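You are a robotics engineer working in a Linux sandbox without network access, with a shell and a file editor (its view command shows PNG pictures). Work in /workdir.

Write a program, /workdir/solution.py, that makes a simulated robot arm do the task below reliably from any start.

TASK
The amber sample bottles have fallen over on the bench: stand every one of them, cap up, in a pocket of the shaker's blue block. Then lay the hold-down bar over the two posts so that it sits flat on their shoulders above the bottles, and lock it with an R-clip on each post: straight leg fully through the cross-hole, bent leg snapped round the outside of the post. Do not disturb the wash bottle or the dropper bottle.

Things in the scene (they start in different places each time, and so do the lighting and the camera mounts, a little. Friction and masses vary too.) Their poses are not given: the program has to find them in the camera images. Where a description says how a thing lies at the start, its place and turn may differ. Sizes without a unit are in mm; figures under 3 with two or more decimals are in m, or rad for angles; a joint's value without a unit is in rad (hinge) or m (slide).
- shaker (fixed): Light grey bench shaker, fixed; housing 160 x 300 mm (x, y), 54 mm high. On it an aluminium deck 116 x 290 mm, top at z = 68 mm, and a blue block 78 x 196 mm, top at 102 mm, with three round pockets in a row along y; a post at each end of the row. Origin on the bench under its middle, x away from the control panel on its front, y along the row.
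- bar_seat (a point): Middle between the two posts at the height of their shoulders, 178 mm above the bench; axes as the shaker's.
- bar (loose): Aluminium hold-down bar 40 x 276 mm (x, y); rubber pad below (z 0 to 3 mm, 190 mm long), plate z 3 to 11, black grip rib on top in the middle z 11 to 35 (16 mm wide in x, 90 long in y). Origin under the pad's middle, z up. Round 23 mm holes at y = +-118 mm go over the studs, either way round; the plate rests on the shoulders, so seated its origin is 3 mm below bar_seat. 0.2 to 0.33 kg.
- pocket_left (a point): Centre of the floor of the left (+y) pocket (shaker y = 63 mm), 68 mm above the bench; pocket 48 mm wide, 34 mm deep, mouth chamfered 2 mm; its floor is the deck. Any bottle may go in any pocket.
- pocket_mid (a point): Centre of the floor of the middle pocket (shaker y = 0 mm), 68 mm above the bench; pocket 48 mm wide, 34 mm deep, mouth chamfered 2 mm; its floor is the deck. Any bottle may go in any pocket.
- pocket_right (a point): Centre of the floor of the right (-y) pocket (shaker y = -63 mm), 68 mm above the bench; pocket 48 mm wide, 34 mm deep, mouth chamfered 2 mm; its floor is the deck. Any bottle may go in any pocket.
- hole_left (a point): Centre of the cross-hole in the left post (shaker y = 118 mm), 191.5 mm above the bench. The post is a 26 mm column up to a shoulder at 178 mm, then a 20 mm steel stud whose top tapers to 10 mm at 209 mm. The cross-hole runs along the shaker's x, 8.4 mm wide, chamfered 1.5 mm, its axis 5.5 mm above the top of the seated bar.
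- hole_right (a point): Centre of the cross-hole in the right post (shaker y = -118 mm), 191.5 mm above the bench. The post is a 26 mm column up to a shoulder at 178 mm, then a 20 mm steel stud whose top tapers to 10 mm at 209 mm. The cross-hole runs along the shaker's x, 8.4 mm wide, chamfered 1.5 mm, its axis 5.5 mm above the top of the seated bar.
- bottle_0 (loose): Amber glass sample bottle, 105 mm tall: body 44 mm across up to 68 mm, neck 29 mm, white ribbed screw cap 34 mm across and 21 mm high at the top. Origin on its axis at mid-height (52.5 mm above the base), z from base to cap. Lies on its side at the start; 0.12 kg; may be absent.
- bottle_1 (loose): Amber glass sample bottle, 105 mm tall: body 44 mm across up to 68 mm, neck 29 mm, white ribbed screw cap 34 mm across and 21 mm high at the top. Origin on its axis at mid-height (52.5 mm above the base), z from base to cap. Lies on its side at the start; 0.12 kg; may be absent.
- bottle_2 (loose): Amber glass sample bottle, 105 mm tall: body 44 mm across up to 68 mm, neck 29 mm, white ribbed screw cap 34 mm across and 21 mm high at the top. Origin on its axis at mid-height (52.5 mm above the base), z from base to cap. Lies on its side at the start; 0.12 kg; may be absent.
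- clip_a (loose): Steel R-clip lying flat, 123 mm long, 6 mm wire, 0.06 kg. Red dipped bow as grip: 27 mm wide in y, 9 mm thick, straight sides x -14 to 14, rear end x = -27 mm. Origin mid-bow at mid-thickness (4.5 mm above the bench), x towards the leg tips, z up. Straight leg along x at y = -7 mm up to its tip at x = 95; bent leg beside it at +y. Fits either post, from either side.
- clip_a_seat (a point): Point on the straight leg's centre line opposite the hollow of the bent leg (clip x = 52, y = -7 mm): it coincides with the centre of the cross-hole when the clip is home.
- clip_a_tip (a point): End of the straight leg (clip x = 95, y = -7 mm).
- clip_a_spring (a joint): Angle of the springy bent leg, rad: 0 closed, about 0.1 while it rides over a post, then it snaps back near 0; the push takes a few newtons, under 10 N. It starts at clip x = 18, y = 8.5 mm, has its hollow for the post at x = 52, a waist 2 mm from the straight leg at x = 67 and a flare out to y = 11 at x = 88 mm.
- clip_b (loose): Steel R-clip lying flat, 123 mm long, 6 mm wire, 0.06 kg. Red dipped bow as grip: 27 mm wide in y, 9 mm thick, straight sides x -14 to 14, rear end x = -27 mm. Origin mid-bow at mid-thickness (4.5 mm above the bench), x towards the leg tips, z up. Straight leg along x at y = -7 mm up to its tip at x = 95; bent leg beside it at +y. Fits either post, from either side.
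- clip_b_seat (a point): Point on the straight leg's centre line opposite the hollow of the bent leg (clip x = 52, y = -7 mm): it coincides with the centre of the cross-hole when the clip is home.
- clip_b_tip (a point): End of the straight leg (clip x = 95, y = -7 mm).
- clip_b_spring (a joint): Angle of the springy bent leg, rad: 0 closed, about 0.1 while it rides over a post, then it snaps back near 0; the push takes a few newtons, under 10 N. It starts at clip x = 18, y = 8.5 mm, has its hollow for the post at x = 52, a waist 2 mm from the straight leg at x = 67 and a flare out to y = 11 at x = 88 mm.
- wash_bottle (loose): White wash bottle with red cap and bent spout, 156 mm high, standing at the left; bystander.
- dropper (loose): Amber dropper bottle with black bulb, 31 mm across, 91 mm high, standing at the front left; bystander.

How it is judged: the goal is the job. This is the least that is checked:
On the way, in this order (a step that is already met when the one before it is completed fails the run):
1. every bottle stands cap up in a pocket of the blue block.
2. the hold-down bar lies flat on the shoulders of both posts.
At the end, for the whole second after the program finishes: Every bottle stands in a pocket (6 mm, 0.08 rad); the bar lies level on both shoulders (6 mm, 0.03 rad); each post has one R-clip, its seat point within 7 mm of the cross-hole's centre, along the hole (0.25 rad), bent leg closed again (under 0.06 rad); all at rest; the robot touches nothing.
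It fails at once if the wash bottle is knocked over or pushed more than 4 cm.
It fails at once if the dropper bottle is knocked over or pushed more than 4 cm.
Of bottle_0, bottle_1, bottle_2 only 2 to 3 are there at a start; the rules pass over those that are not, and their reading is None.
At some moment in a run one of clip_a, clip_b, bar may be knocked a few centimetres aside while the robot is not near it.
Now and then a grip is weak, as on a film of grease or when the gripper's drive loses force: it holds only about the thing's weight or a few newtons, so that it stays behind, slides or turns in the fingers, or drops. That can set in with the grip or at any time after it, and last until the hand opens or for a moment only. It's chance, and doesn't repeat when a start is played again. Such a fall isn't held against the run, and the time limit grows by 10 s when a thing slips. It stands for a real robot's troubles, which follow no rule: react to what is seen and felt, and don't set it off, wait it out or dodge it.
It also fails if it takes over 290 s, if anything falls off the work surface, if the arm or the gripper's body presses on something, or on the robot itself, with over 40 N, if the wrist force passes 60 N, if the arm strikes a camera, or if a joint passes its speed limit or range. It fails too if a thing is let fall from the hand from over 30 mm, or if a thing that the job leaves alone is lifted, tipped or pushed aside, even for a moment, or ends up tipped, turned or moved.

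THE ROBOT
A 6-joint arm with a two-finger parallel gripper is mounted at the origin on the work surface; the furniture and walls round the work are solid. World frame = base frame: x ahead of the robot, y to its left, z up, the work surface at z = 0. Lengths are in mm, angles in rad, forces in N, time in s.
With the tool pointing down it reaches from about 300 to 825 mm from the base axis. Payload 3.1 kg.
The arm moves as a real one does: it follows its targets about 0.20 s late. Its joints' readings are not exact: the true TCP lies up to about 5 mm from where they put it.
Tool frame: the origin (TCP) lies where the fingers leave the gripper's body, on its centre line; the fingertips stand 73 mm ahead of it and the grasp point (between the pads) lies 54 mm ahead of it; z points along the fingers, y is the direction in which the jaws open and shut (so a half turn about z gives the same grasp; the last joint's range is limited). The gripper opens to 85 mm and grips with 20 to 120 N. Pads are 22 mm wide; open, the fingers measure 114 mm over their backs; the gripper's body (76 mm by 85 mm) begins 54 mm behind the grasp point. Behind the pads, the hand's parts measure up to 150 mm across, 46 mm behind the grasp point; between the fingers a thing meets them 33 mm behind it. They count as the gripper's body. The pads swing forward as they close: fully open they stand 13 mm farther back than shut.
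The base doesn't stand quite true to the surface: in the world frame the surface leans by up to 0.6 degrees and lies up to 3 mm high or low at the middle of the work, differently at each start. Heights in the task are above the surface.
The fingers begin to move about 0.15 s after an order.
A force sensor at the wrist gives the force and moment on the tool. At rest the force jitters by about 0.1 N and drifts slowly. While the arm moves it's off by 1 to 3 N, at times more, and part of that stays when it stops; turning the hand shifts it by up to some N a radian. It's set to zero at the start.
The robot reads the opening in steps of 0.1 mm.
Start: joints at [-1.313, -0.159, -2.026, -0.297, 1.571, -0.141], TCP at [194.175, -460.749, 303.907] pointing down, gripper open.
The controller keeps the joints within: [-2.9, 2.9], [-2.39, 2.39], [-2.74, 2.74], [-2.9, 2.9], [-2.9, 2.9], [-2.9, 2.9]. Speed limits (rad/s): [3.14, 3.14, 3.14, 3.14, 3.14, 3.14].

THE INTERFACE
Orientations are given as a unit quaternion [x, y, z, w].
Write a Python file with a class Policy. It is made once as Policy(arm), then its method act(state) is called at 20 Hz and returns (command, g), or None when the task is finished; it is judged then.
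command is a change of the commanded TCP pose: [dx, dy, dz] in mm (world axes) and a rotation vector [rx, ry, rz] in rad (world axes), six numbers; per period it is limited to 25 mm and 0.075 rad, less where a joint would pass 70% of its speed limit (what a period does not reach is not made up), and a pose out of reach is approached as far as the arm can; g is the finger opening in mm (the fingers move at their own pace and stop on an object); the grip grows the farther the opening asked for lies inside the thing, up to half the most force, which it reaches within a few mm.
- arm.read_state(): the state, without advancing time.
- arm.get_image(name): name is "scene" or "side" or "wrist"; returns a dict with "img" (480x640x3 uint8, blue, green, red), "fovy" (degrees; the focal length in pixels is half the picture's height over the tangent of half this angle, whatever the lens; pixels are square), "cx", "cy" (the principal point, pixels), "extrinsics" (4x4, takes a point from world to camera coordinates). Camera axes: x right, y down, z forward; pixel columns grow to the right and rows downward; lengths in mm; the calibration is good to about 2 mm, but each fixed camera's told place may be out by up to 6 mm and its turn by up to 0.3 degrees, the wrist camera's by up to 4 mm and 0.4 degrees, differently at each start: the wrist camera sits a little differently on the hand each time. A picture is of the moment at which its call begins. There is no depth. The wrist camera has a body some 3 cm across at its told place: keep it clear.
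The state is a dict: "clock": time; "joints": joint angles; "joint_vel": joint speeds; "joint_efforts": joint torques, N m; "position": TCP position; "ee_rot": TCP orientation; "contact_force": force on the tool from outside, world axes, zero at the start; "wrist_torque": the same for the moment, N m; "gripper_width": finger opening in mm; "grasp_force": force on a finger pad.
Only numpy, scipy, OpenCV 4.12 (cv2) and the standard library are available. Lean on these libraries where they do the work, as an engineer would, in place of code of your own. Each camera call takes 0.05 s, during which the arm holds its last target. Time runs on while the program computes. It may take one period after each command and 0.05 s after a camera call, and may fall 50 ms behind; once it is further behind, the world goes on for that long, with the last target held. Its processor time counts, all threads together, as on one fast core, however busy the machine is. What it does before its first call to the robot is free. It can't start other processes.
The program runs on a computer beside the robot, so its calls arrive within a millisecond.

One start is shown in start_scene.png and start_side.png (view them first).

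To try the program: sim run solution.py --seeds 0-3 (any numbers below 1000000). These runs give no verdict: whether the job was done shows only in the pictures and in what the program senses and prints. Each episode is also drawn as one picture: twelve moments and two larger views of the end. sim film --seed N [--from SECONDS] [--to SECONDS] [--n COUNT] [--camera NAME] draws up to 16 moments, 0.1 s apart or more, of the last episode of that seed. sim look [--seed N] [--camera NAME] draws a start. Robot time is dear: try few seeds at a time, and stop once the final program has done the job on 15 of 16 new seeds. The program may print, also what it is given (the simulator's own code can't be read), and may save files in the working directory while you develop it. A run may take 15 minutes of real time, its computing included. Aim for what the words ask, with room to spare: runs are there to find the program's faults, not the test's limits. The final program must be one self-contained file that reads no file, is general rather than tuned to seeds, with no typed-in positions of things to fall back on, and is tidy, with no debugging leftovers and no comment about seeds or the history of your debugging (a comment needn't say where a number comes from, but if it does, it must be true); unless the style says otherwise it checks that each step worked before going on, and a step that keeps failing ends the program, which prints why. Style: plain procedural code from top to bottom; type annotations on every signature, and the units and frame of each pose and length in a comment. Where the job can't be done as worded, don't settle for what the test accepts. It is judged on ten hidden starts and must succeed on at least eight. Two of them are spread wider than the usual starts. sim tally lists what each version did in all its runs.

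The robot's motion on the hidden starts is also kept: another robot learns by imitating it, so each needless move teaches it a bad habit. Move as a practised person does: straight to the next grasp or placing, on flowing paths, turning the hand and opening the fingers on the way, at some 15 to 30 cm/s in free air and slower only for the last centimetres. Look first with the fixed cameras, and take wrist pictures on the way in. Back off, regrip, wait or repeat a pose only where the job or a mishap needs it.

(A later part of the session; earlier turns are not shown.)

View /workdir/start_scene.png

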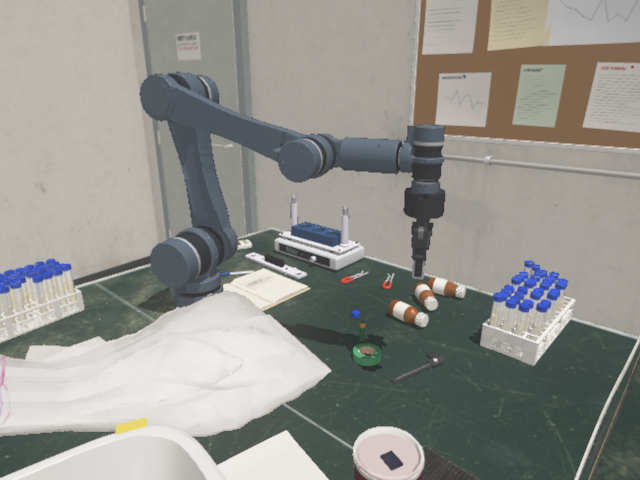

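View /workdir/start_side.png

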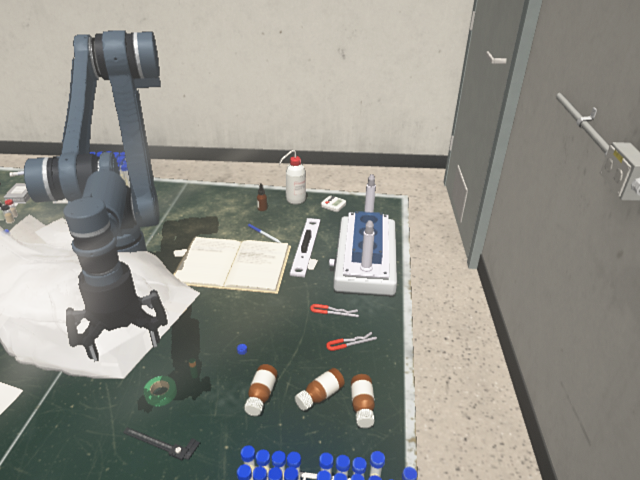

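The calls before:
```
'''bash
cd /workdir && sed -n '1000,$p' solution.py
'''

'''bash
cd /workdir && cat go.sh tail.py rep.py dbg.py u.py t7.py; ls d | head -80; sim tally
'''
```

```text
        middle = hand_pose(grip.taken)[:3, :3] @ carry_points(grip.held, grip.shape.probes[:, :3].mean(axis=0))
        yield from travel(robot, bench, shifted(grip.taken, np.r_[middle[:2], 115]))
        yield from catch_up(robot, 15)
    yield from feel_way(robot, shifted(grip.taken, Z * -0.5), 90, 14, robot.state["contact_force"], 1.5)


# ================================================================ the bottles

@dataclass
class BottlePlan:
    index: int  # in the bench's list
    pose: Array  # with its -x side to the hand
    held: Array  # pose in the hand frame
    yaw: float  # rad, of the hand at the pocket
    room: float  # mm round the hand at the grasp


def bottle_held(side: int, slant: float, height: float = CAP_MIDDLE) -> Array:
    """Pose (hand frame) of a bottle gripped at a height (mm) above its base.

    The fingers slant (rad) from square to it towards its base; the camera is on the cap's side (1) or not (-1)."""
    on_axis = np.array([height, 0, BOTTLE_RADIUS + 1, 0 if side > 0 else np.pi, -side * slant, 0])
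    return np.linalg.inv(hand_pose(on_axis) @ pose_at(Z * -7)) @ BOTTLE.rest


def upright_over(held: Array, yaw: float, base: Array) -> Array:
    """Stance, near a yaw (rad), that stands a bottle at `held` (pose in the hand frame) upright on the pose `base`."""
    axis = held[:3, 2]
    hand = hand_pose(np.array([0, 0, 0, yaw, np.arctan2(axis[0], -axis[2]), 0]))
    hand[:3, :3] = Rotation.from_rotvec(np.cross(hand[:3, :3] @ axis, base[:3, 2])).as_matrix() @ hand[:3, :3]
    hand[:3, 3] = base[:3, 3] - hand[:3, :3] @ held[:3, 3]
    return stance_of(hand)


def pocket_yaws(bench: Bench, pocket: float, held: Array) -> tuple[Array, Array]:
    """Yaws (rad) at which the hand could stand a bottle at `held` (hand frame) in a pocket, and the room (mm) at each."""
    base, lean = pocket_pose(bench, pocket), held[0, 2]
    if abs(lean) < 0.4:
        turns = np.arange(-180, 180, 15)
    else:
        turns = np.arange(-30, 31, 10) if lean > 0 else np.r_[np.arange(140, 171, 5), 215, 230]
    stances = np.array([upright_over(held, heading(base[:3, 0]) + turn, base) for turn in np.radians(turns)])
    balls, rods = finger_balls(42), obstacles(replace(bench, rack=bench.rack[:0]))
    return stances[:, 3], np.array([room_at(stance, balls, rods) for stance in stances])


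def plan_bottle(robot: Robot, bench: Bench, pocket: float) -> BottlePlan:
    """Chooses a bottle and a grip for the pocket at y (mm, shaker frame): with room, and with little turning."""
    bottles, balls, plans = bench.loose["bottle"], finger_balls(50), []
    others = [obstacles(replace(bench, loose={**bench.loose, "bottle": bottles[:i] + bottles[i + 1:]}))
              for i in range(len(bottles))]
    for side, slant, dislike in ((1, 40, 0.0), (1, 33, 0.3), (-1, 42, 2.5), (-1, 33, 2.8)):
        held = bottle_held(side, np.radians(slant))
        yaws, rooms = pocket_yaws(bench, pocket, held)
        for index, bottle in enumerate(bottles):
            spins = np.radians(np.arange(0, 360, 30)) if bottle[2, 2] > 0.8 else [heading(-bottle[2, :2])]
            for pose in (bottle @ pose_at(yaw=spin) for spin in spins):
                grasp = stance_for(pose, held)
                room = room_at(grasp, balls, others[index])
                costs = np.abs(yaws - grasp[3]) + 0.6 * np.maximum(8 - rooms, 0) + 2 * np.maximum(-rooms, 0)
                cost = (costs.min() + abs(grasp[3] - robot.goal[3]) + np.linalg.norm(grasp[:2] - robot.goal[:2]) / 500
                        + dislike + 0.5 * max(10 - room, 0) + 100 * (room < 0))
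                plans.append((cost, BottlePlan(index, pose, held, yaws[costs.argmin()], room)))
    return min(plans, key=lambda pair: pair[0])[1]


def shift_bottle(robot: Robot, bench: Bench, pose: Array) -> Step:
    """Moves a bottle that can't be gripped aslant where it lies (a pose) to bare bench; returns its new pose."""
    view, rods, balls = take_view(robot, "side"), obstacles(bench), finger_balls(60)
    held = max((bottle_held(side, 0.0, 45) for side in (1, -1)),
               key=lambda held: min(room_at(stance_for(pose, held), balls, rods), 10) - abs(stance_for(pose, held)[3]))
    spots = []
    for distance in range(0, 401, 50):
        for spot in ring_points((*pose[:2, 3], 0), distance, 1 + distance // 12):
            there = pose_at(spot, heading(-bench.shaker[:3, 1])) @ BOTTLE.rest
            patch = carry_points(there, box_corners((BOTTLE_RADIUS,), (-60, 0, 60), (-30, 50, 130)))
            bare = colours_at(view, patch, DARK, 0.0).mean() > 0.85 and colours_at(view, patch, BLUE, 1.0).max() < 0.5
            room = min(room_at(stance_for(there, way), balls, rods) for way in (held, bottle_held(1, np.radians(40))))
            if bare and min(room, room_at(stance_for(there, held), load_balls(BOTTLE, held), rods)) > 20:
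                spots.append(there)
        if spots:
            break
    else:
        raise GiveUp("a bottle can't be gripped where it lies, and there is no room to move it to")
    yield from pick_up(robot, bench, BOTTLE, pose, held, 2 * BOTTLE_RADIUS)
    down = stance_for(spots[0], robot.grip.held)
    yield from glide(robot, shifted(robot.goal, Z * 90), lead=0.2)
    yield from travel(robot, bench, shifted(down, Z * 40))
    yield from catch_up(robot, 20)
    yield from feel_way(robot, shifted(down, Z * -8), 60, 6, robot.state["contact_force"])
    yield from let_go(robot, 62)
    yield from glide(robot, shifted(robot.goal, Z * 60), lead=0.1)
    return spots[0]


def stands_in(view: View, bench: Bench, pocket: float) -> bool:
    """Whether a wrist picture shows a bottle standing in the pocket at y (mm, shaker frame)."""
    base = pocket_pose(bench, pocket)
    pose, share = fit(view, pocketed_outline, base, (2, 2, 1.5, 0.02, 0.02, 1e-4), (10, 5, 3, 2))
    return share > 0.45 and np.linalg.norm(carry_points(pose, Z * CAP_MIDDLE) - carry_points(base, Z * CAP_MIDDLE)) < 8


def bottle_over(bench: Bench, pocket: float, plan: BottlePlan, grip: Grip, offset: Sequence[float]) -> Array:
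    """Stance with the held bottle upright and its base at an offset (mm, shaker axes) from a pocket's floor."""
    return upright_over(grip.held, plan.yaw, pocket_pose(bench, pocket) @ pose_at(offset))


def sight_pocket(robot: Robot, bench: Bench, pocket: float, plan: BottlePlan) -> None:
    """Measures the held bottle and the shaker; if the bottle has turned in the fingers, the hand's yaw is chosen anew."""
    view = take_view(robot, "wrist")
    if measure_held(view, robot.grip):
        yaws, rooms = pocket_yaws(bench, pocket, robot.grip.held)
        if rooms.max() < 2:
            raise Mishap("the bottle has turned too far in the fingers")
        plan.yaw = yaws[np.argmin(np.abs(yaws - plan.yaw) + 0.6 * np.maximum(8 - rooms, 0))]
    measure_shaker(view, bench, robot.grip)


def stand_bottle(robot: Robot, bench: Bench, pocket: float, plan: BottlePlan) -> Step:
    """Fetches a bottle as planned and stands it in the pocket at y (mm, shaker frame), coming in from the front."""
    yield from pick_up(robot, bench, BOTTLE, plan.pose, plan.held, BOTTLE.width)
    grip = robot.grip
    yield from lift(robot, grip.taken[2] + 100)
    if carry_points(np.linalg.inv(bench.shaker), grip.taken[:3])[0] > -60 and grip.taken[2] > 50:
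        yield from travel(robot, bench, bottle_over(bench, pocket, plan, grip, (-95, -25, 60)))
    else:
        yield from cut_corner(robot, bottle_over(bench, pocket, plan, grip, (-95, -25, 60)), obstacles(bench))
    yield from run_until(robot, time_left(robot) - 0.15)
    check_grip(robot)
    yield from run_until(robot, 0.35)
    sight_pocket(robot, bench, pocket, plan)
    yield from cut_corner(robot, bottle_over(bench, pocket, plan, grip, Z * 54), obstacles(bench), 220)
    yield from run_until(robot, 0.1)
    for nudge in ((0, 0), (0, 0), (3, 0), (-3, 0)):
        sight_pocket(robot, bench, pocket, plan)
        if not bench.shaker_measured:
            raise Mishap("the block is not recognised from close by")
        start_stroke(robot, bottle_over(bench, pocket, plan, grip, (*nudge, 41)), 120)
        yield from catch_up(robot, (2.5, 2.5, 20), grip.held[:3, 3])
        floor = bottle_over(bench, pocket, plan, grip, (*nudge, -1))
        if (yield from feel_way(robot, floor, 75, 12, robot.state["contact_force"], 1.2)) < 7:
            break
        print(f"At {robot.state['clock']:.1f} s the bottle caught on the pocket's mouth.")
        yield from glide(robot, raised(robot.goal, floor[2] + 50), 120)
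        yield from catch_up(robot, 5)
    else:
        raise Mishap("the bottle does not go into the pocket")
    yield from let_go(robot, 43)
    yield from glide(robot, shifted(robot.goal, Z * 20 - 45 * hand_pose(robot.goal)[:3, 2]), 200, lead=0.1)
    if not stands_in(take_view(robot, "wrist"), bench, pocket):
        raise Lost("the bottle does not stand in its pocket")
    bench.filled.append(pocket)


# ================================================================ the bar

def plan_bar(robot: Robot, bench: Bench, pose: Array) -> tuple[Array, Array]:
    """The bar's pose, named the way round that is best to grip, and its pose in the hand frame."""
    held = np.linalg.inv(hand_pose(np.array([0, 0, 33, np.pi / 2, 0, 0])))
    ways = [pose, pose @ pose_at(yaw=np.pi)]
    grasps = [stance_for(way, held) for way in ways]
    costs = [abs(grasp[3] - robot.goal[3]) + max(5 - room_at(grasp, finger_balls(34), obstacles(bench)), 0)
             for grasp in grasps]
    return ways[int(np.argmin(costs))], held


def lies_on_posts(view: View, bench: Bench) -> bool:
    """Whether a wrist picture shows the bar lying level on both shoulders."""
    seat, holes = seat_pose(bench), box_corners((0,), POST_YS, (0,))
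    pose, share = fit(view, bar_outline, seat, (2, 2, 3, 0.02, 0.005, 0.01), (10, 5, 3, 2))
    return share > 0.45 and np.linalg.norm(carry_points(pose, holes) - carry_points(seat, holes), axis=1).max() < 6


def bar_over(bench: Bench, grip: Grip, height: float) -> Array:
    """Stance with the held bar at a height (mm) above its seat, the way round that it was taken."""
    reversed_ends = (hand_pose(grip.taken) @ grip.held)[:3, 1] @ bench.shaker[:3, 1] < 0
    return stance_for(seat_pose(bench) @ pose_at(Z * height, np.pi * reversed_ends), grip.held)


def lay_bar(robot: Robot, bench: Bench, pose: Array) -> Step:
    """Fetches the bar at a pose by its rib and lays it over the studs on the posts' shoulders."""
    yield from pick_up(robot, bench, BAR, *plan_bar(robot, bench, pose), BAR.width)
    grip = robot.grip
    yield from lift(robot, max(bar_over(bench, grip, 55)[2], grip.taken[2] + 50))
    yield from run_until(robot, 0.7)
    check_grip(robot)
    yield from cut_corner(robot, bar_over(bench, grip, 52), obstacles(bench))
    yield from run_until(robot, 0.1)
    for nudge in (0, 0, 4, -4):
        view = take_view(robot, "wrist")
        measure_held(view, grip)
        measure_shaker(view, bench, grip)
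        along = nudge * bench.shaker[:3, 1]
        start_stroke(robot, shifted(bar_over(bench, grip, 39), along), 120)
        yield from catch_up(robot, (3.5, 3.5, 20))
        seat = shifted(bar_over(bench, grip, -1.5), along)
        if (yield from feel_way(robot, seat, 60, 13, robot.state["contact_force"], 1.2)) < 7:
            break
        print(f"At {robot.state['clock']:.1f} s the bar caught on a stud.")
        yield from glide(robot, raised(robot.goal, seat[2] + 50), 120)
        yield from catch_up(robot, 5)
    else:
        raise Mishap("the bar does not go over the studs")
    yield from let_go(robot, 34)
    yield from glide(robot, raised(robot.goal, TRAVEL_Z), lead=0.1)
    if not lies_on_posts(take_view(robot, "wrist"), bench):
        raise Lost("the bar does not lie on the shoulders")
    bench.bar_seated = True


# ================================================================ the clips

def clip_held(depth: float) -> Array:
    """Pose (hand frame) of a clip with its tip under the camera and its mid-plane `depth` (mm) behind the fingertips."""
    return pose_at((0, 0, fingertip_reach(CLIP.width - 2) - depth), roll=np.pi)


def plan_clip(bench: Bench, pose: Array) -> Array:
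    """The pose (hand frame) in which to hold the clip at a pose: tip under the camera if the arm allows."""
    held = clip_held(2.8) @ pose_at(roll=0 if pose[2, 2] > 0 else np.pi)
    rooms = [room_at(stance_for(pose, way), finger_balls(37), obstacles(bench)) for way in (held, pose_at(yaw=np.pi) @ held)]
    return held if rooms[0] > min(rooms[1], 0) - 5 else pose_at(yaw=np.pi) @ held


def clip_at_post(bench: Bench, post: float, held: Array, tip: Sequence[float]) -> Array:
    """Pose of a clip, held as `held` (hand frame) by an upright hand, in line with the hole of the post at y (mm).

    Its tip is at `tip` (mm) from the hole's centre: onward, along the shaker's y, and up."""
    lie = np.diag([*np.sign(np.diag(held)[:3]) * (1, -1, -1), 1])
    return bench.shaker @ pose_at((0, post + tip[1], HOLE_Z + tip[2])) @ lie @ pose_at(tip[0] * X - CLIP_TIP)


def tip_at(bench: Bench, post: float, grip: Grip, tip: Sequence[float]) -> Array:
    """Stance that puts the held clip's tip at `tip` (mm; onward, sideways, up) from the hole of the post at y (mm)."""
    return stance_for(clip_at_post(bench, post, grip.held, tip), grip.held)


def clip_depth(bench: Bench, post: float, pose: Array) -> tuple[float, float]:
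    """How far (mm) a clip at a pose has yet to go through the post at y (mm), and how far (mm) it is off the hole."""
    hole = carry_points(np.linalg.inv(pose) @ bench.shaker, (0, post, HOLE_Z)) - CLIP_SEAT
    return float(hole[0]), float(np.linalg.norm(hole[1:]))


def find_in_post(view: View, bench: Bench, post: float, held: Array) -> Array | None:
    """Pose of a clip that a wrist picture shows hanging in the post at y (mm), put there as `held` (hand frame)."""
    fits = []
    for tip in range(43, -6, -6):
        level = clip_at_post(bench, post, held, (tip, 0, 0))
        hole = CLIP_TIP - tip * X
        guess = level @ pose_at(hole, pitch=-0.11 * np.sign(level[2, 2])) @ pose_at(-hole)
        fits.append(fit(view, clip_outline, guess, (3, 2, 3, 0.06, 0.04, 0.04)))
        if fits[-1][1] > 0.7:
            break
    pose, share = best_of(fits)
    return pose if share > 0.5 and clip_depth(bench, post, pose)[1] < 8 else None


def thread_clip(robot: Robot, bench: Bench, post: float, pose: Array) -> Step:
    """Fetches the clip at a pose and puts its tip into the cross-hole of the post at y (mm, shaker frame)."""
    yield from pick_up(robot, bench, CLIP, pose, plan_clip(bench, pose), CLIP.width)
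    grip, rods = robot.grip, obstacles(bench)
    before = tip_at(bench, post, grip, (-50, 0, 6))
    way = np.linspace(raised(grip.taken, before[2]), before, 12)
    if min(room_at(stance, load_balls(CLIP, grip.held), rods) for stance in way) < 15:
        before[2] += 36  # over the posts
    yield from lift(robot, max(before[2], grip.taken[2] + 50))
    yield from run_until(robot, 0.75)
    check_grip(robot)
    yield from cut_corner(robot, before, rods)
    yield from run_until(robot, 0.45)
    # A level run-in takes up the elbow's play before the tip is over the bar.
    yield from cut_corner(robot, tip_at(bench, post, grip, (-42, 0, 4)), rods, 150)
    yield from run_until(robot, 0.15)
    measure_shaker(take_view(robot, "wrist"), bench, grip)
    for nudge in ((0, 0.5), (0, 3), (0, -2), (2.5, 0.5), (-2.5, 0.5)):
        start_stroke(robot, tip_at(bench, post, grip, (-17, nudge[0], nudge[1] + 0.5)), 90)
        yield from catch_up(robot, (4, 1.8, 1.8), carry_points(grip.held, CLIP_TIP))
        view = take_view(robot, "wrist")
        if measure_held(view, grip):
            yield from glide(robot, shifted(robot.goal, -25 * (view.hand @ grip.held)[:3, 0]), 120)
            raise Mishap("the clip has slipped in the fingers")
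        measure_shaker(view, bench, grip)
        rest = robot.state["contact_force"]
        start_stroke(robot, tip_at(bench, post, grip, (-15, *nudge)), 30)
        if not (yield from feel_way(robot, tip_at(bench, post, grip, (6, *nudge)), 38, 10, rest, 6)):
            return
        print(f"At {robot.state['clock']:.1f} s the clip's tip missed the hole.")
        yield from glide(robot, tip_at(bench, post, grip, (-26, 0, 3)), 60)
    raise Mishap("the clip's tip does not find the hole")


def regrip_clip(robot: Robot, pose: Array) -> Step:
    """Grips a clip that hangs in a post at a pose, coming from just above it."""
    held = clip_held(8) @ np.diag([*np.sign(np.diag(pose)[:3]), 1])
    for _ in range(TRIES):
        yield from glide(robot, shifted(stance_for(pose, held), Z * 25), 150)
        try:
            return (yield from take_hold(robot, CLIP, pose, held, CLIP.width))
        except Mishap as mishap:
            print(f"At {robot.state['clock']:.1f} s {mishap}.")
            yield from let_go(robot, 45)
    raise GiveUp("the clip in the post can't be gripped")


def lock_post(robot: Robot, bench: Bench, post: float, pose: Array) -> Step:
    """Takes the clip at a pose and pushes it home through the cross-hole of the post at y (mm, shaker frame)."""
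    short, off = clip_depth(bench, post, pose)
    if off < 8 and short < 50:
        yield from let_go(robot, 45)
        yield from travel(robot, bench, np.r_[pose[:2, 3], TRAVEL_Z, heading(bench.shaker[:3, 0]), 0, 0])
        yield from run_until(robot, 0.0)
        yield from regrip_clip(robot, pose)
    else:
        yield from thread_clip(robot, bench, post, pose)
    for _ in range(TRIES):
        grip, robot.grip = robot.grip, None  # in the hole the clip can't drop, even if the pads slide off its bow
        home = tip_at(bench, post, grip, (CLIP_TIP[0] - CLIP_SEAT[0] + 0.5, 0, 0.5))
        yield from feel_way(robot, home, 65, 22, robot.state["contact_force"], 1.8)
        yield from let_go(robot, 45)
        yield from glide(robot, raised(robot.goal, TRAVEL_Z), lead=0.0)
        pose = find_in_post(take_view(robot, "wrist"), bench, post, grip.held)
        if pose is None:
            raise Lost("the clip is not in the post")
        if abs(clip_depth(bench, post, pose)[0]) < 4:
            bench.clipped.append(pose)
            return
        print(f"At {robot.state['clock']:.1f} s the clip is not home yet.")
        yield from regrip_clip(robot, pose)
    raise GiveUp("the clip does not snap home")


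# ================================================================ mishaps

def find_fallen(view: View, bench: Bench, shape: Shape, spot: Array) -> Array | None:
    """Pose of a thing that has fallen near a spot (mm, world x and y), on whatever and however aslant it lies."""
    known = {"bottle": [pocket_pose(bench, y) for y in bench.filled], "clip": bench.clipped, "bar": []}[shape.name]
    view = masked(view, [solid for pose in known + bench.loose[shape.name] for solid in solids_of(shape, pose)])
    slopes = {"bottle": (0, 0.4, -0.4, -0.9, -np.pi / 2), "clip": (0, 0.4, -0.4, 0.8, -0.8), "bar": (0, 0.3)}[shape.name]
    yaws, grid, fits = np.radians(np.arange(0, 360, 5)), 7 if shape is BAR else 4, []
    for height in (0, 35, 70, 105, 140, 175):
        for slope in slopes:
            sloped = pose_at((*spot, height), roll=slope) if shape is BAR else pose_at((*spot, height), pitch=slope)
            for flip in (0, np.pi) if shape is CLIP else (0,):
                found = search(view, shape, sloped @ shape.rest @ pose_at(roll=flip), yaws, grid, (200, 200), 0.75)
                fits += [fit(view, shape.outline, pose, (20, 20, 20, 0.2, 0.2, 0.2), (12, 8, 6, 3, 2)) for pose in found[:1]]
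    pose, share = best_of(fits)
    return pose if share > 0.55 else None


def note_placed(view: View, bench: Bench, shape: Shape, place: float) -> bool:
    """Whether a wrist picture shows that a thing has ended up in its place after all; if so, the bench notes it."""
    if shape is BAR:
        bench.bar_seated = lies_on_posts(view, bench)
        return bench.bar_seated
    if shape is BOTTLE:
        landed = [y for y in POCKET_YS if y not in bench.filled and stands_in(view, bench, y)]
        bench.filled += landed[:1]
        return bool(landed)
    poses = [find_in_post(view, bench, place, clip_held(0) @ pose_at(roll=flip)) for flip in (0, np.pi)]
    home = [pose for pose in poses if pose is not None and abs(clip_depth(bench, place, pose)[0]) < 4]
    bench.clipped += home[:1]
    return bool(home)


def find_again(robot: Robot, bench: Bench, shape: Shape, place: float, spot: Array) -> Step:
    """Looks for a thing lost near a spot (mm, world x and y); returns whether it has turned up in its place.

    First the side camera is asked, then the wrist camera from above, then both fixed ones with the arm aside."""
    count = len(bench.loose[shape.name]) + 1
    for camera in ("side", "wrist", "side", "scene"):
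        if camera == "wrist":
            yaw = heading(spot)
            yield from travel(robot, bench, np.r_[spot + 20 * np.array([np.cos(yaw), np.sin(yaw)]), 320, yaw, 0, 0])
        elif robot.goal[2] == 320:
            yield from travel(robot, bench, START_STANCE)
        yield from catch_up(robot, 2)
        view = take_view(robot, camera)
        if camera != "wrist":
            found = survey_loose(view, bench, shape)[:count]
        elif note_placed(view, bench, shape, place):
            return True
        else:
            fallen = find_fallen(view, bench, shape, spot)
            found = [] if fallen is None else bench.loose[shape.name] + [fallen]
        if len(found) == count:
            bench.loose[shape.name] = found
            return False
    raise GiveUp(f"a {shape.name} is not to be found")


def recover(robot: Robot, bench: Bench, shape: Shape) -> Step:
    """Gets the hand empty and clear after a mishap; returns whether the thing got lost on the way."""
    halt(robot)
    lost = False
    if robot.grip:
        try:
            yield from put_back(robot, bench)
        except Mishap as mishap:
            if robot.grip:
                raise GiveUp(f"the {shape.name} can't be put back: {mishap}") from mishap
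            print(f"At {robot.state['clock']:.1f} s {mishap}.")
            lost = isinstance(mishap, Lost)
            halt(robot)
    yield from let_go(robot, max(robot.state["gripper_width"] + 10, shape.width + 10))
    yield from glide(robot, shifted(robot.goal, Z * 60), lead=0.1)
    return lost


# ================================================================ the job

def place_one(robot: Robot, bench: Bench, shape: Shape, place: float = 0.0) -> Step:
    """Brings one thing of a shape to its pocket or post at y = `place` (mm, shaker frame), trying again if need be."""
    if not bench.loose[shape.name] and (yield from find_again(robot, bench, shape, place, robot.goal[:2])):
        return
    for _ in range(TRIES):
        loose = bench.loose[shape.name]
        if shape is BOTTLE:
            plan = plan_bottle(robot, bench, place)
            pose = plan.pose
            del loose[plan.index]
        else:
            pose = loose.pop(int(np.argmin([np.linalg.norm(other[:2, 3] - robot.goal[:2]) for other in loose])))
        try:
            if shape is BAR:
                yield from lay_bar(robot, bench, pose)
            elif shape is CLIP:
                yield from lock_post(robot, bench, place, pose)
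            elif plan.room >= 0:
                yield from stand_bottle(robot, bench, place, plan)
            else:
                loose.append((yield from shift_bottle(robot, bench, pose)))
                continue
            return
        except Mishap as mishap:
            print(f"At {robot.state['clock']:.1f} s {mishap}.")
            lost = isinstance(mishap, Lost)
        if not (yield from recover(robot, bench, shape)) and not lost:
            loose.append(pose)
        elif (yield from find_again(robot, bench, shape, place, hand_now(robot)[:2, 3])):
            return
    raise GiveUp(f"{TRIES} tries to place a {shape.name} have failed")


def refresh(robot: Robot, bench: Bench, shape: Shape, most: int) -> None:
    """Takes the poses of the loose things of a shape, at most so many, from a new side picture unless it misses one."""
    found = survey_loose(take_view(robot, "side"), bench, shape)[:most]
    if len(found) >= len(bench.loose[shape.name]):
        bench.loose[shape.name] = found


def do_job(robot: Robot) -> Step:
    measure_mount(robot)
    bench = survey_bench(robot)
    left, middle, right = POCKET_YS
    pockets = (left, middle, right) if len(bench.loose["bottle"]) == 3 else (right, middle, left)
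    while bench.loose["bottle"] or len(bench.filled) < 2:
        yield from place_one(robot, bench, BOTTLE, next(y for y in pockets if y not in bench.filled))
        if len(bench.filled) < len(pockets):
            refresh(robot, bench, BOTTLE, len(pockets) - len(bench.filled))
    yield from place_one(robot, bench, BAR)
    for post in POST_YS:
        refresh(robot, bench, CLIP, len(POST_YS) - len(bench.clipped))
        yield from place_one(robot, bench, CLIP, post)
    yield from catch_up(robot, 3)
    print(f"Done: {len(bench.filled)} bottles stand in the block and the bar is locked on both posts.")


class Policy:
    def __init__(self, arm: Any) -> None:
        self.robot = Robot(arm)
        self.job = do_job(self.robot)

    def act(self, state: dict[str, Any]) -> tuple[Array, float] | None:
        self.robot.state = state
        try:
            return next(self.job, None)
        except (GiveUp, Mishap) as reason:
            print(f"Stopped: {reason}.")
            return None
```

```text
cat solution.py $2 tail.py > dev.py; sim run dev.py --seeds $1

# ---- dev instrumentation
import pickle as _pk, sys as _sys, hashlib as _h, traceback as _tb, time as _t
_L={'views':[],'fits':[],'st':[]}
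_fit,_tv,_P=fit,take_view,Policy
def _who():
    f=_sys._getframe(2);n=[]
    while f and len(n)<3:
        if f.f_code.co_name[0]!='<': n.append(f.f_code.co_name)
        f=f.f_back
    return '/'.join(n)
def _sh(p): 
    return np.r_[p[:3,3],np.degrees(Rotation.from_matrix(p[:3,:3]).as_euler('ZYX'))].round(1).tolist()
def take_view(robot,name):
    v=_tv(robot,name); _L['views'].append((robot.state['clock'],name,_who(),v.image,v.lens,v.camera,v.hand,robot.state['gripper_width']))
    if name=='side' and 'id' not in _L: _L['id']=_h.md5(v.camera.tobytes()).hexdigest()[:5]; print('ID',_L['id'])
    return v
def fit(view,outline,guess,spread,reaches=(12,6,3,2)):
    p,q=_fit(view,outline,guess,spread,reaches)
    _L['fits'].append((len(_L['views'])-1,outline.__name__,_who(),guess,p,q,np.packbits(view.hidden),np.array(spread),reaches))
    return p,q
_mh,_fhb=measure_held,find_held_bottle
def find_held_bottle(view,expected):
    p,q=_fhb(view,expected); _L['fits'].append((len(_L['views'])-1,'bottle_outline','OVERLAP held',expected,p,q,np.packbits(view.hidden),None,None)); return p,q
_ob=obstacles
def obstacles(bench):
    r=_ob(bench)
    if _sys._getframe(1).f_code.co_name not in ('pocket_yaws','plan_bottle'): _L.setdefault('rods',[]).append((len(_L['st']),r))
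    return r
class Policy(_P):
    def act(self,state):
        try: r=super().act(state)
        except Exception: _tb.print_exc(file=_sys.stdout); r=None
        g=self.job;n=[]
        while g is not None and getattr(g,'gi_frame',None): n.append(f'{g.gi_code.co_name}:{g.gi_frame.f_lineno}'); g=g.gi_yieldfrom
        _L['st'].append((state,self.robot.stance.copy(),self.robot.opening,n[2:-1])); _L.setdefault('grip',[]).append(self.robot.grip and (self.robot.grip.shape.name,self.robot.grip.held))
        if r is None or (state['clock']>280 and 'd' not in _L): _L['d']=1; _pk.dump(_L,open(f"d/r{_L['id']}.pkl",'wb'))
        return r
from dbg import *
import solution as S, sys, warnings
warnings.simplefilter('ignore')
L=pickle.load(open(f'd/r{sys.argv[1]}.pkl','rb'))
def V(i):
    t,n,w,img,lens,cam,hand,wd=L['views'][i]; return S.View(img,lens,cam,np.zeros((480,640),np.uint8),hand)
if __name__=='__main__':
  mode=sys.argv[2]; t0,t1=(float(a) for a in sys.argv[3:5]) if len(sys.argv)>3 else (0,999)
  if 'f' in mode:
    for i,o,w,g,p,q,*_ in L['fits']:
        t=L['views'][i][0]
        if t0<=t<=t1 and 'survey' not in w and 'mount' not in w:
            h=np.linalg.inv(L["views"][i][6])
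            print(f'{t:.2f} v{i} {o[:6]} {w[:30]} q={q:.2f}',show(h@p if 'held' in w else p).round(1),'d',show(np.linalg.inv(g)@p).round(1))
  if 'c' in mode:
    out=[]
    for k,(s,st,op,n) in enumerate(L['st']):
        rods=[r for j,r in L['rods'] if j<=k]
        if not rods: continue
        H=np.eye(4);H[:3,:3]=R.from_quat(s['ee_rot']).as_matrix();H[:3,3]=s['position']+54*H[:3,2]
        b=S.finger_balls(s['gripper_width']);g=L['grip'][k]
        if g and not any('feel' in x or 'let_go' in x for x in n):
            ld=S.rods_of(getattr(S,g[0].upper()),g[1]); b=np.vstack([b,np.linspace(ld[:,[0,1,2,6]],ld[:,3:],14).reshape(-1,4)])
        out.append((n[-3:][0].split(':')[0] if n else '',S.room_at(S.stance_of(H),b,rods[-1]),s['clock'],n))
    import itertools
    for key,g in itertools.groupby(out,key=lambda o:o[1]<9):
        if key: g=list(g);m=min(g,key=lambda o:o[1]);print(f'{g[0][2]:.1f}-{g[-1][2]:.1f} room {m[1]:.0f} at {m[2]:.1f}',m[3])
  if 's' in mode:
    for s,st,op,n in L['st']:
        if t0<=s['clock']<=t1:
            Rm=R.from_quat(s['ee_rot']).as_matrix();p=s['position']+54*Rm[:,2]
            print(f"{s['clock']:.2f}",p.round(1),(st[:3]-p).round(1),'F',s['contact_force'].round(1),f"w{s['gripper_width']:.1f} g{s['grasp_force']:.0f}",' '.join(n[-2:]))
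  if 'i' in mode:
    ims=[]
    for i,vw in enumerate(L['views']):
        if t0<=vw[0]<=t1:
            v=V(i);fs=[f for f in L['fits'] if f[0]==i and hasattr(S,f[1])]
            if fs: v.hidden=np.unpackbits(fs[-1][6]).reshape(480,640)
            im=v.image.copy(); cv2.drawContours(im,cv2.findContours(v.hidden,cv2.RETR_LIST,cv2.CHAIN_APPROX_SIMPLE)[0],-1,(160,0,160))
            for f in fs: draw(S,v,getattr(S,f[1]),f[4],1,(0,255,0) if f[5]>.45 else (0,255,255),im)
            cv2.putText(im,f'{i} {vw[0]:.1f} {vw[2][:25]}',(5,470),0,.6,(0,255,255),2);ims.append(im)
    cv2.imwrite('a.png',grid(ims,3 if len(ims)<10 else 4))
from u import *
def draw(S,v,outline,pose,s=2,col=(0,255,0),im=None):
    if im is None:
        im=v.image.copy(); im[v.hidden>0]=im[v.hidden>0]//2+np.uint8([60,0,60]); im=cv2.resize(im,None,fx=s,fy=s,interpolation=cv2.INTER_CUBIC)
    e=outline(S.carry_points(np.linalg.inv(pose),v.camera[:3,3]))
    for p in S.project(v,S.carry_points(pose,e[:,:3])):
        if abs(p).max()<3000: cv2.circle(im,tuple(np.rint(((p+.5)*s-.5)*16).astype(int)),20,col,-1,cv2.LINE_AA,4)
    return im
def mk(S,c,st=None):
    H=np.eye(4)
    if st is not None:
        H[:3,:3]=R.from_quat(st['ee_rot']).as_matrix();H[:3,3]=st['position']+54*H[:3,2]
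    return S.View(c['img'],K(c),np.linalg.inv(c['extrinsics']),np.zeros((480,640),np.uint8),H)
def show(p): return np.r_[p[:3,3],np.degrees(R.from_matrix(p[:3,:3]).as_euler('ZYX'))].round(2)
def grid(ims,n):
    ims=list(ims)+[ims[0]*0]*(-len(ims)%n)
    return np.vstack([np.hstack(ims[i:i+n]) for i in range(0,len(ims),n)])
import cv2,numpy as np,pickle
from scipy.spatial.transform import Rotation as R
np.set_printoptions(precision=3,suppress=True,linewidth=160)
def K(c):
    f=240/np.tan(np.radians(c['fovy'])/2); return np.array([[f,0,c['cx']],[0,f,c['cy']],[0,0,1]])
def top(c,z=0,x0=100,x1=850,y0=-650,y1=550,s=1):
    P=K(c)@np.array(c['extrinsics'])[:3]
    A=np.array([[1/s,0,x0],[0,-1/s,y1],[0,0,z],[0,0,1]])
    im=cv2.warpPerspective(c['img'],P@A,(int((x1-x0)*s),int((y1-y0)*s)),flags=cv2.WARP_INVERSE_MAP|cv2.INTER_CUBIC)
    for x in range(x0,x1,100): cv2.putText(im,str(x),(int((x-x0)*s),12),0,.4,(0,255,255)); cv2.line(im,(int((x-x0)*s),0),(int((x-x0)*s),5000),(0,160,160))
    for y in range(-600,y1,100): cv2.putText(im,str(y),(0,int((y1-y)*s)),0,.4,(0,255,255)); cv2.line(im,(0,int((y1-y)*s)),(5000,int((y1-y)*s)),(0,160,160))
    return im
from dbg import *
import solution as S, glob, time
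def V(L,f):
    t,n,w,img,lens,cam,hand,wd=L['views'][f[0]]; return S.View(img,lens,cam,np.unpackbits(f[6]).reshape(480,640),hand)
class A:
    def get_image(s,n): return d[n]
for f in sorted(glob.glob('d/s*.pkl')):
    if 'surv' in f: continue
    d=pickle.load(open(f,'rb'));r=S.Robot(A(),d['st']);t=time.time();S.measure_mount(r);b=S.survey_bench(r);t=time.time()-t
    n=len(b.loose['bottle']);o=[]
    for py in S.POCKET_YS[-n:]:
        t1=time.time();pl=S.plan_bottle(r,b,py);i,p,h,y=pl.index,pl.pose,pl.held,pl.yaw;t1=time.time()-t1;del b.loose['bottle'][i];g=S.stance_for(p,h)
        o.append((np.degrees([g[3],g[4],y]).round().tolist(),round(S.room_at(g,S.finger_balls(52),S.obstacles(b))),round(S.room_at(S.upright_over(h,y,S.pocket_pose(b,py)),S.finger_balls(42),S.obstacles(b)))));b.filled.append(py);r.goal[3]=y
    print(f[3:8],round(t,2),round(t1,2),n,len(b.loose['bar']),len(b.loose['clip']),len(b.rack),o)
r09742.pkl
r1c637.pkl
r36ac0.pkl
r3801b.pkl
r3d173.pkl
r62973.pkl
rca5e9.pkl
rf8180.pkl
s0.pkl
s1.pkl
s1f354.pkl
s24618.pkl
s2ef6b.pkl
s52887.pkl
s60d1b.pkl
s621da.pkl
s632f2.pkl
s77a0d.pkl
s884a3.pkl
s89a1f.pkl
scd861.pkl
sdc716.pkl
survey.pkl
version 1, probe.py: 2 runs, on seeds 0-1; peak wrist force 0 N, highest fall 0 mm, largest shift of a thing to be left alone 0 mm
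version 2, probe.py: 1 runs, on seeds 0; peak wrist force 3 N, highest fall 0 mm, largest shift of a thing to be left alone 0 mm
version 3, probe0.py: 12 runs, on seeds 2-13; peak wrist force 1 N, highest fall 0 mm, largest shift of a thing to be left alone 0 mm
version 4, dev.py: 1 runs, on seeds 0; peak wrist force 15 N, highest fall 0 mm, largest shift of a thing to be left alone 0 mm
version 5, dev.py: 2 runs, on seeds 0-1; peak wrist force 9 N, highest fall 0 mm, largest shift of a thing to be left alone 0 mm
version 6, dev.py: 2 runs, on seeds 0-1; peak wrist force 10 N, highest fall 4 mm, largest shift of a thing to be left alone 0 mm
version 7, dev.py: 6 runs, on seeds 2-7; peak wrist force 18 N, highest fall 7 mm, largest shift of a thing to be left alone 0 mm
The program as it stands hasn't run.
```

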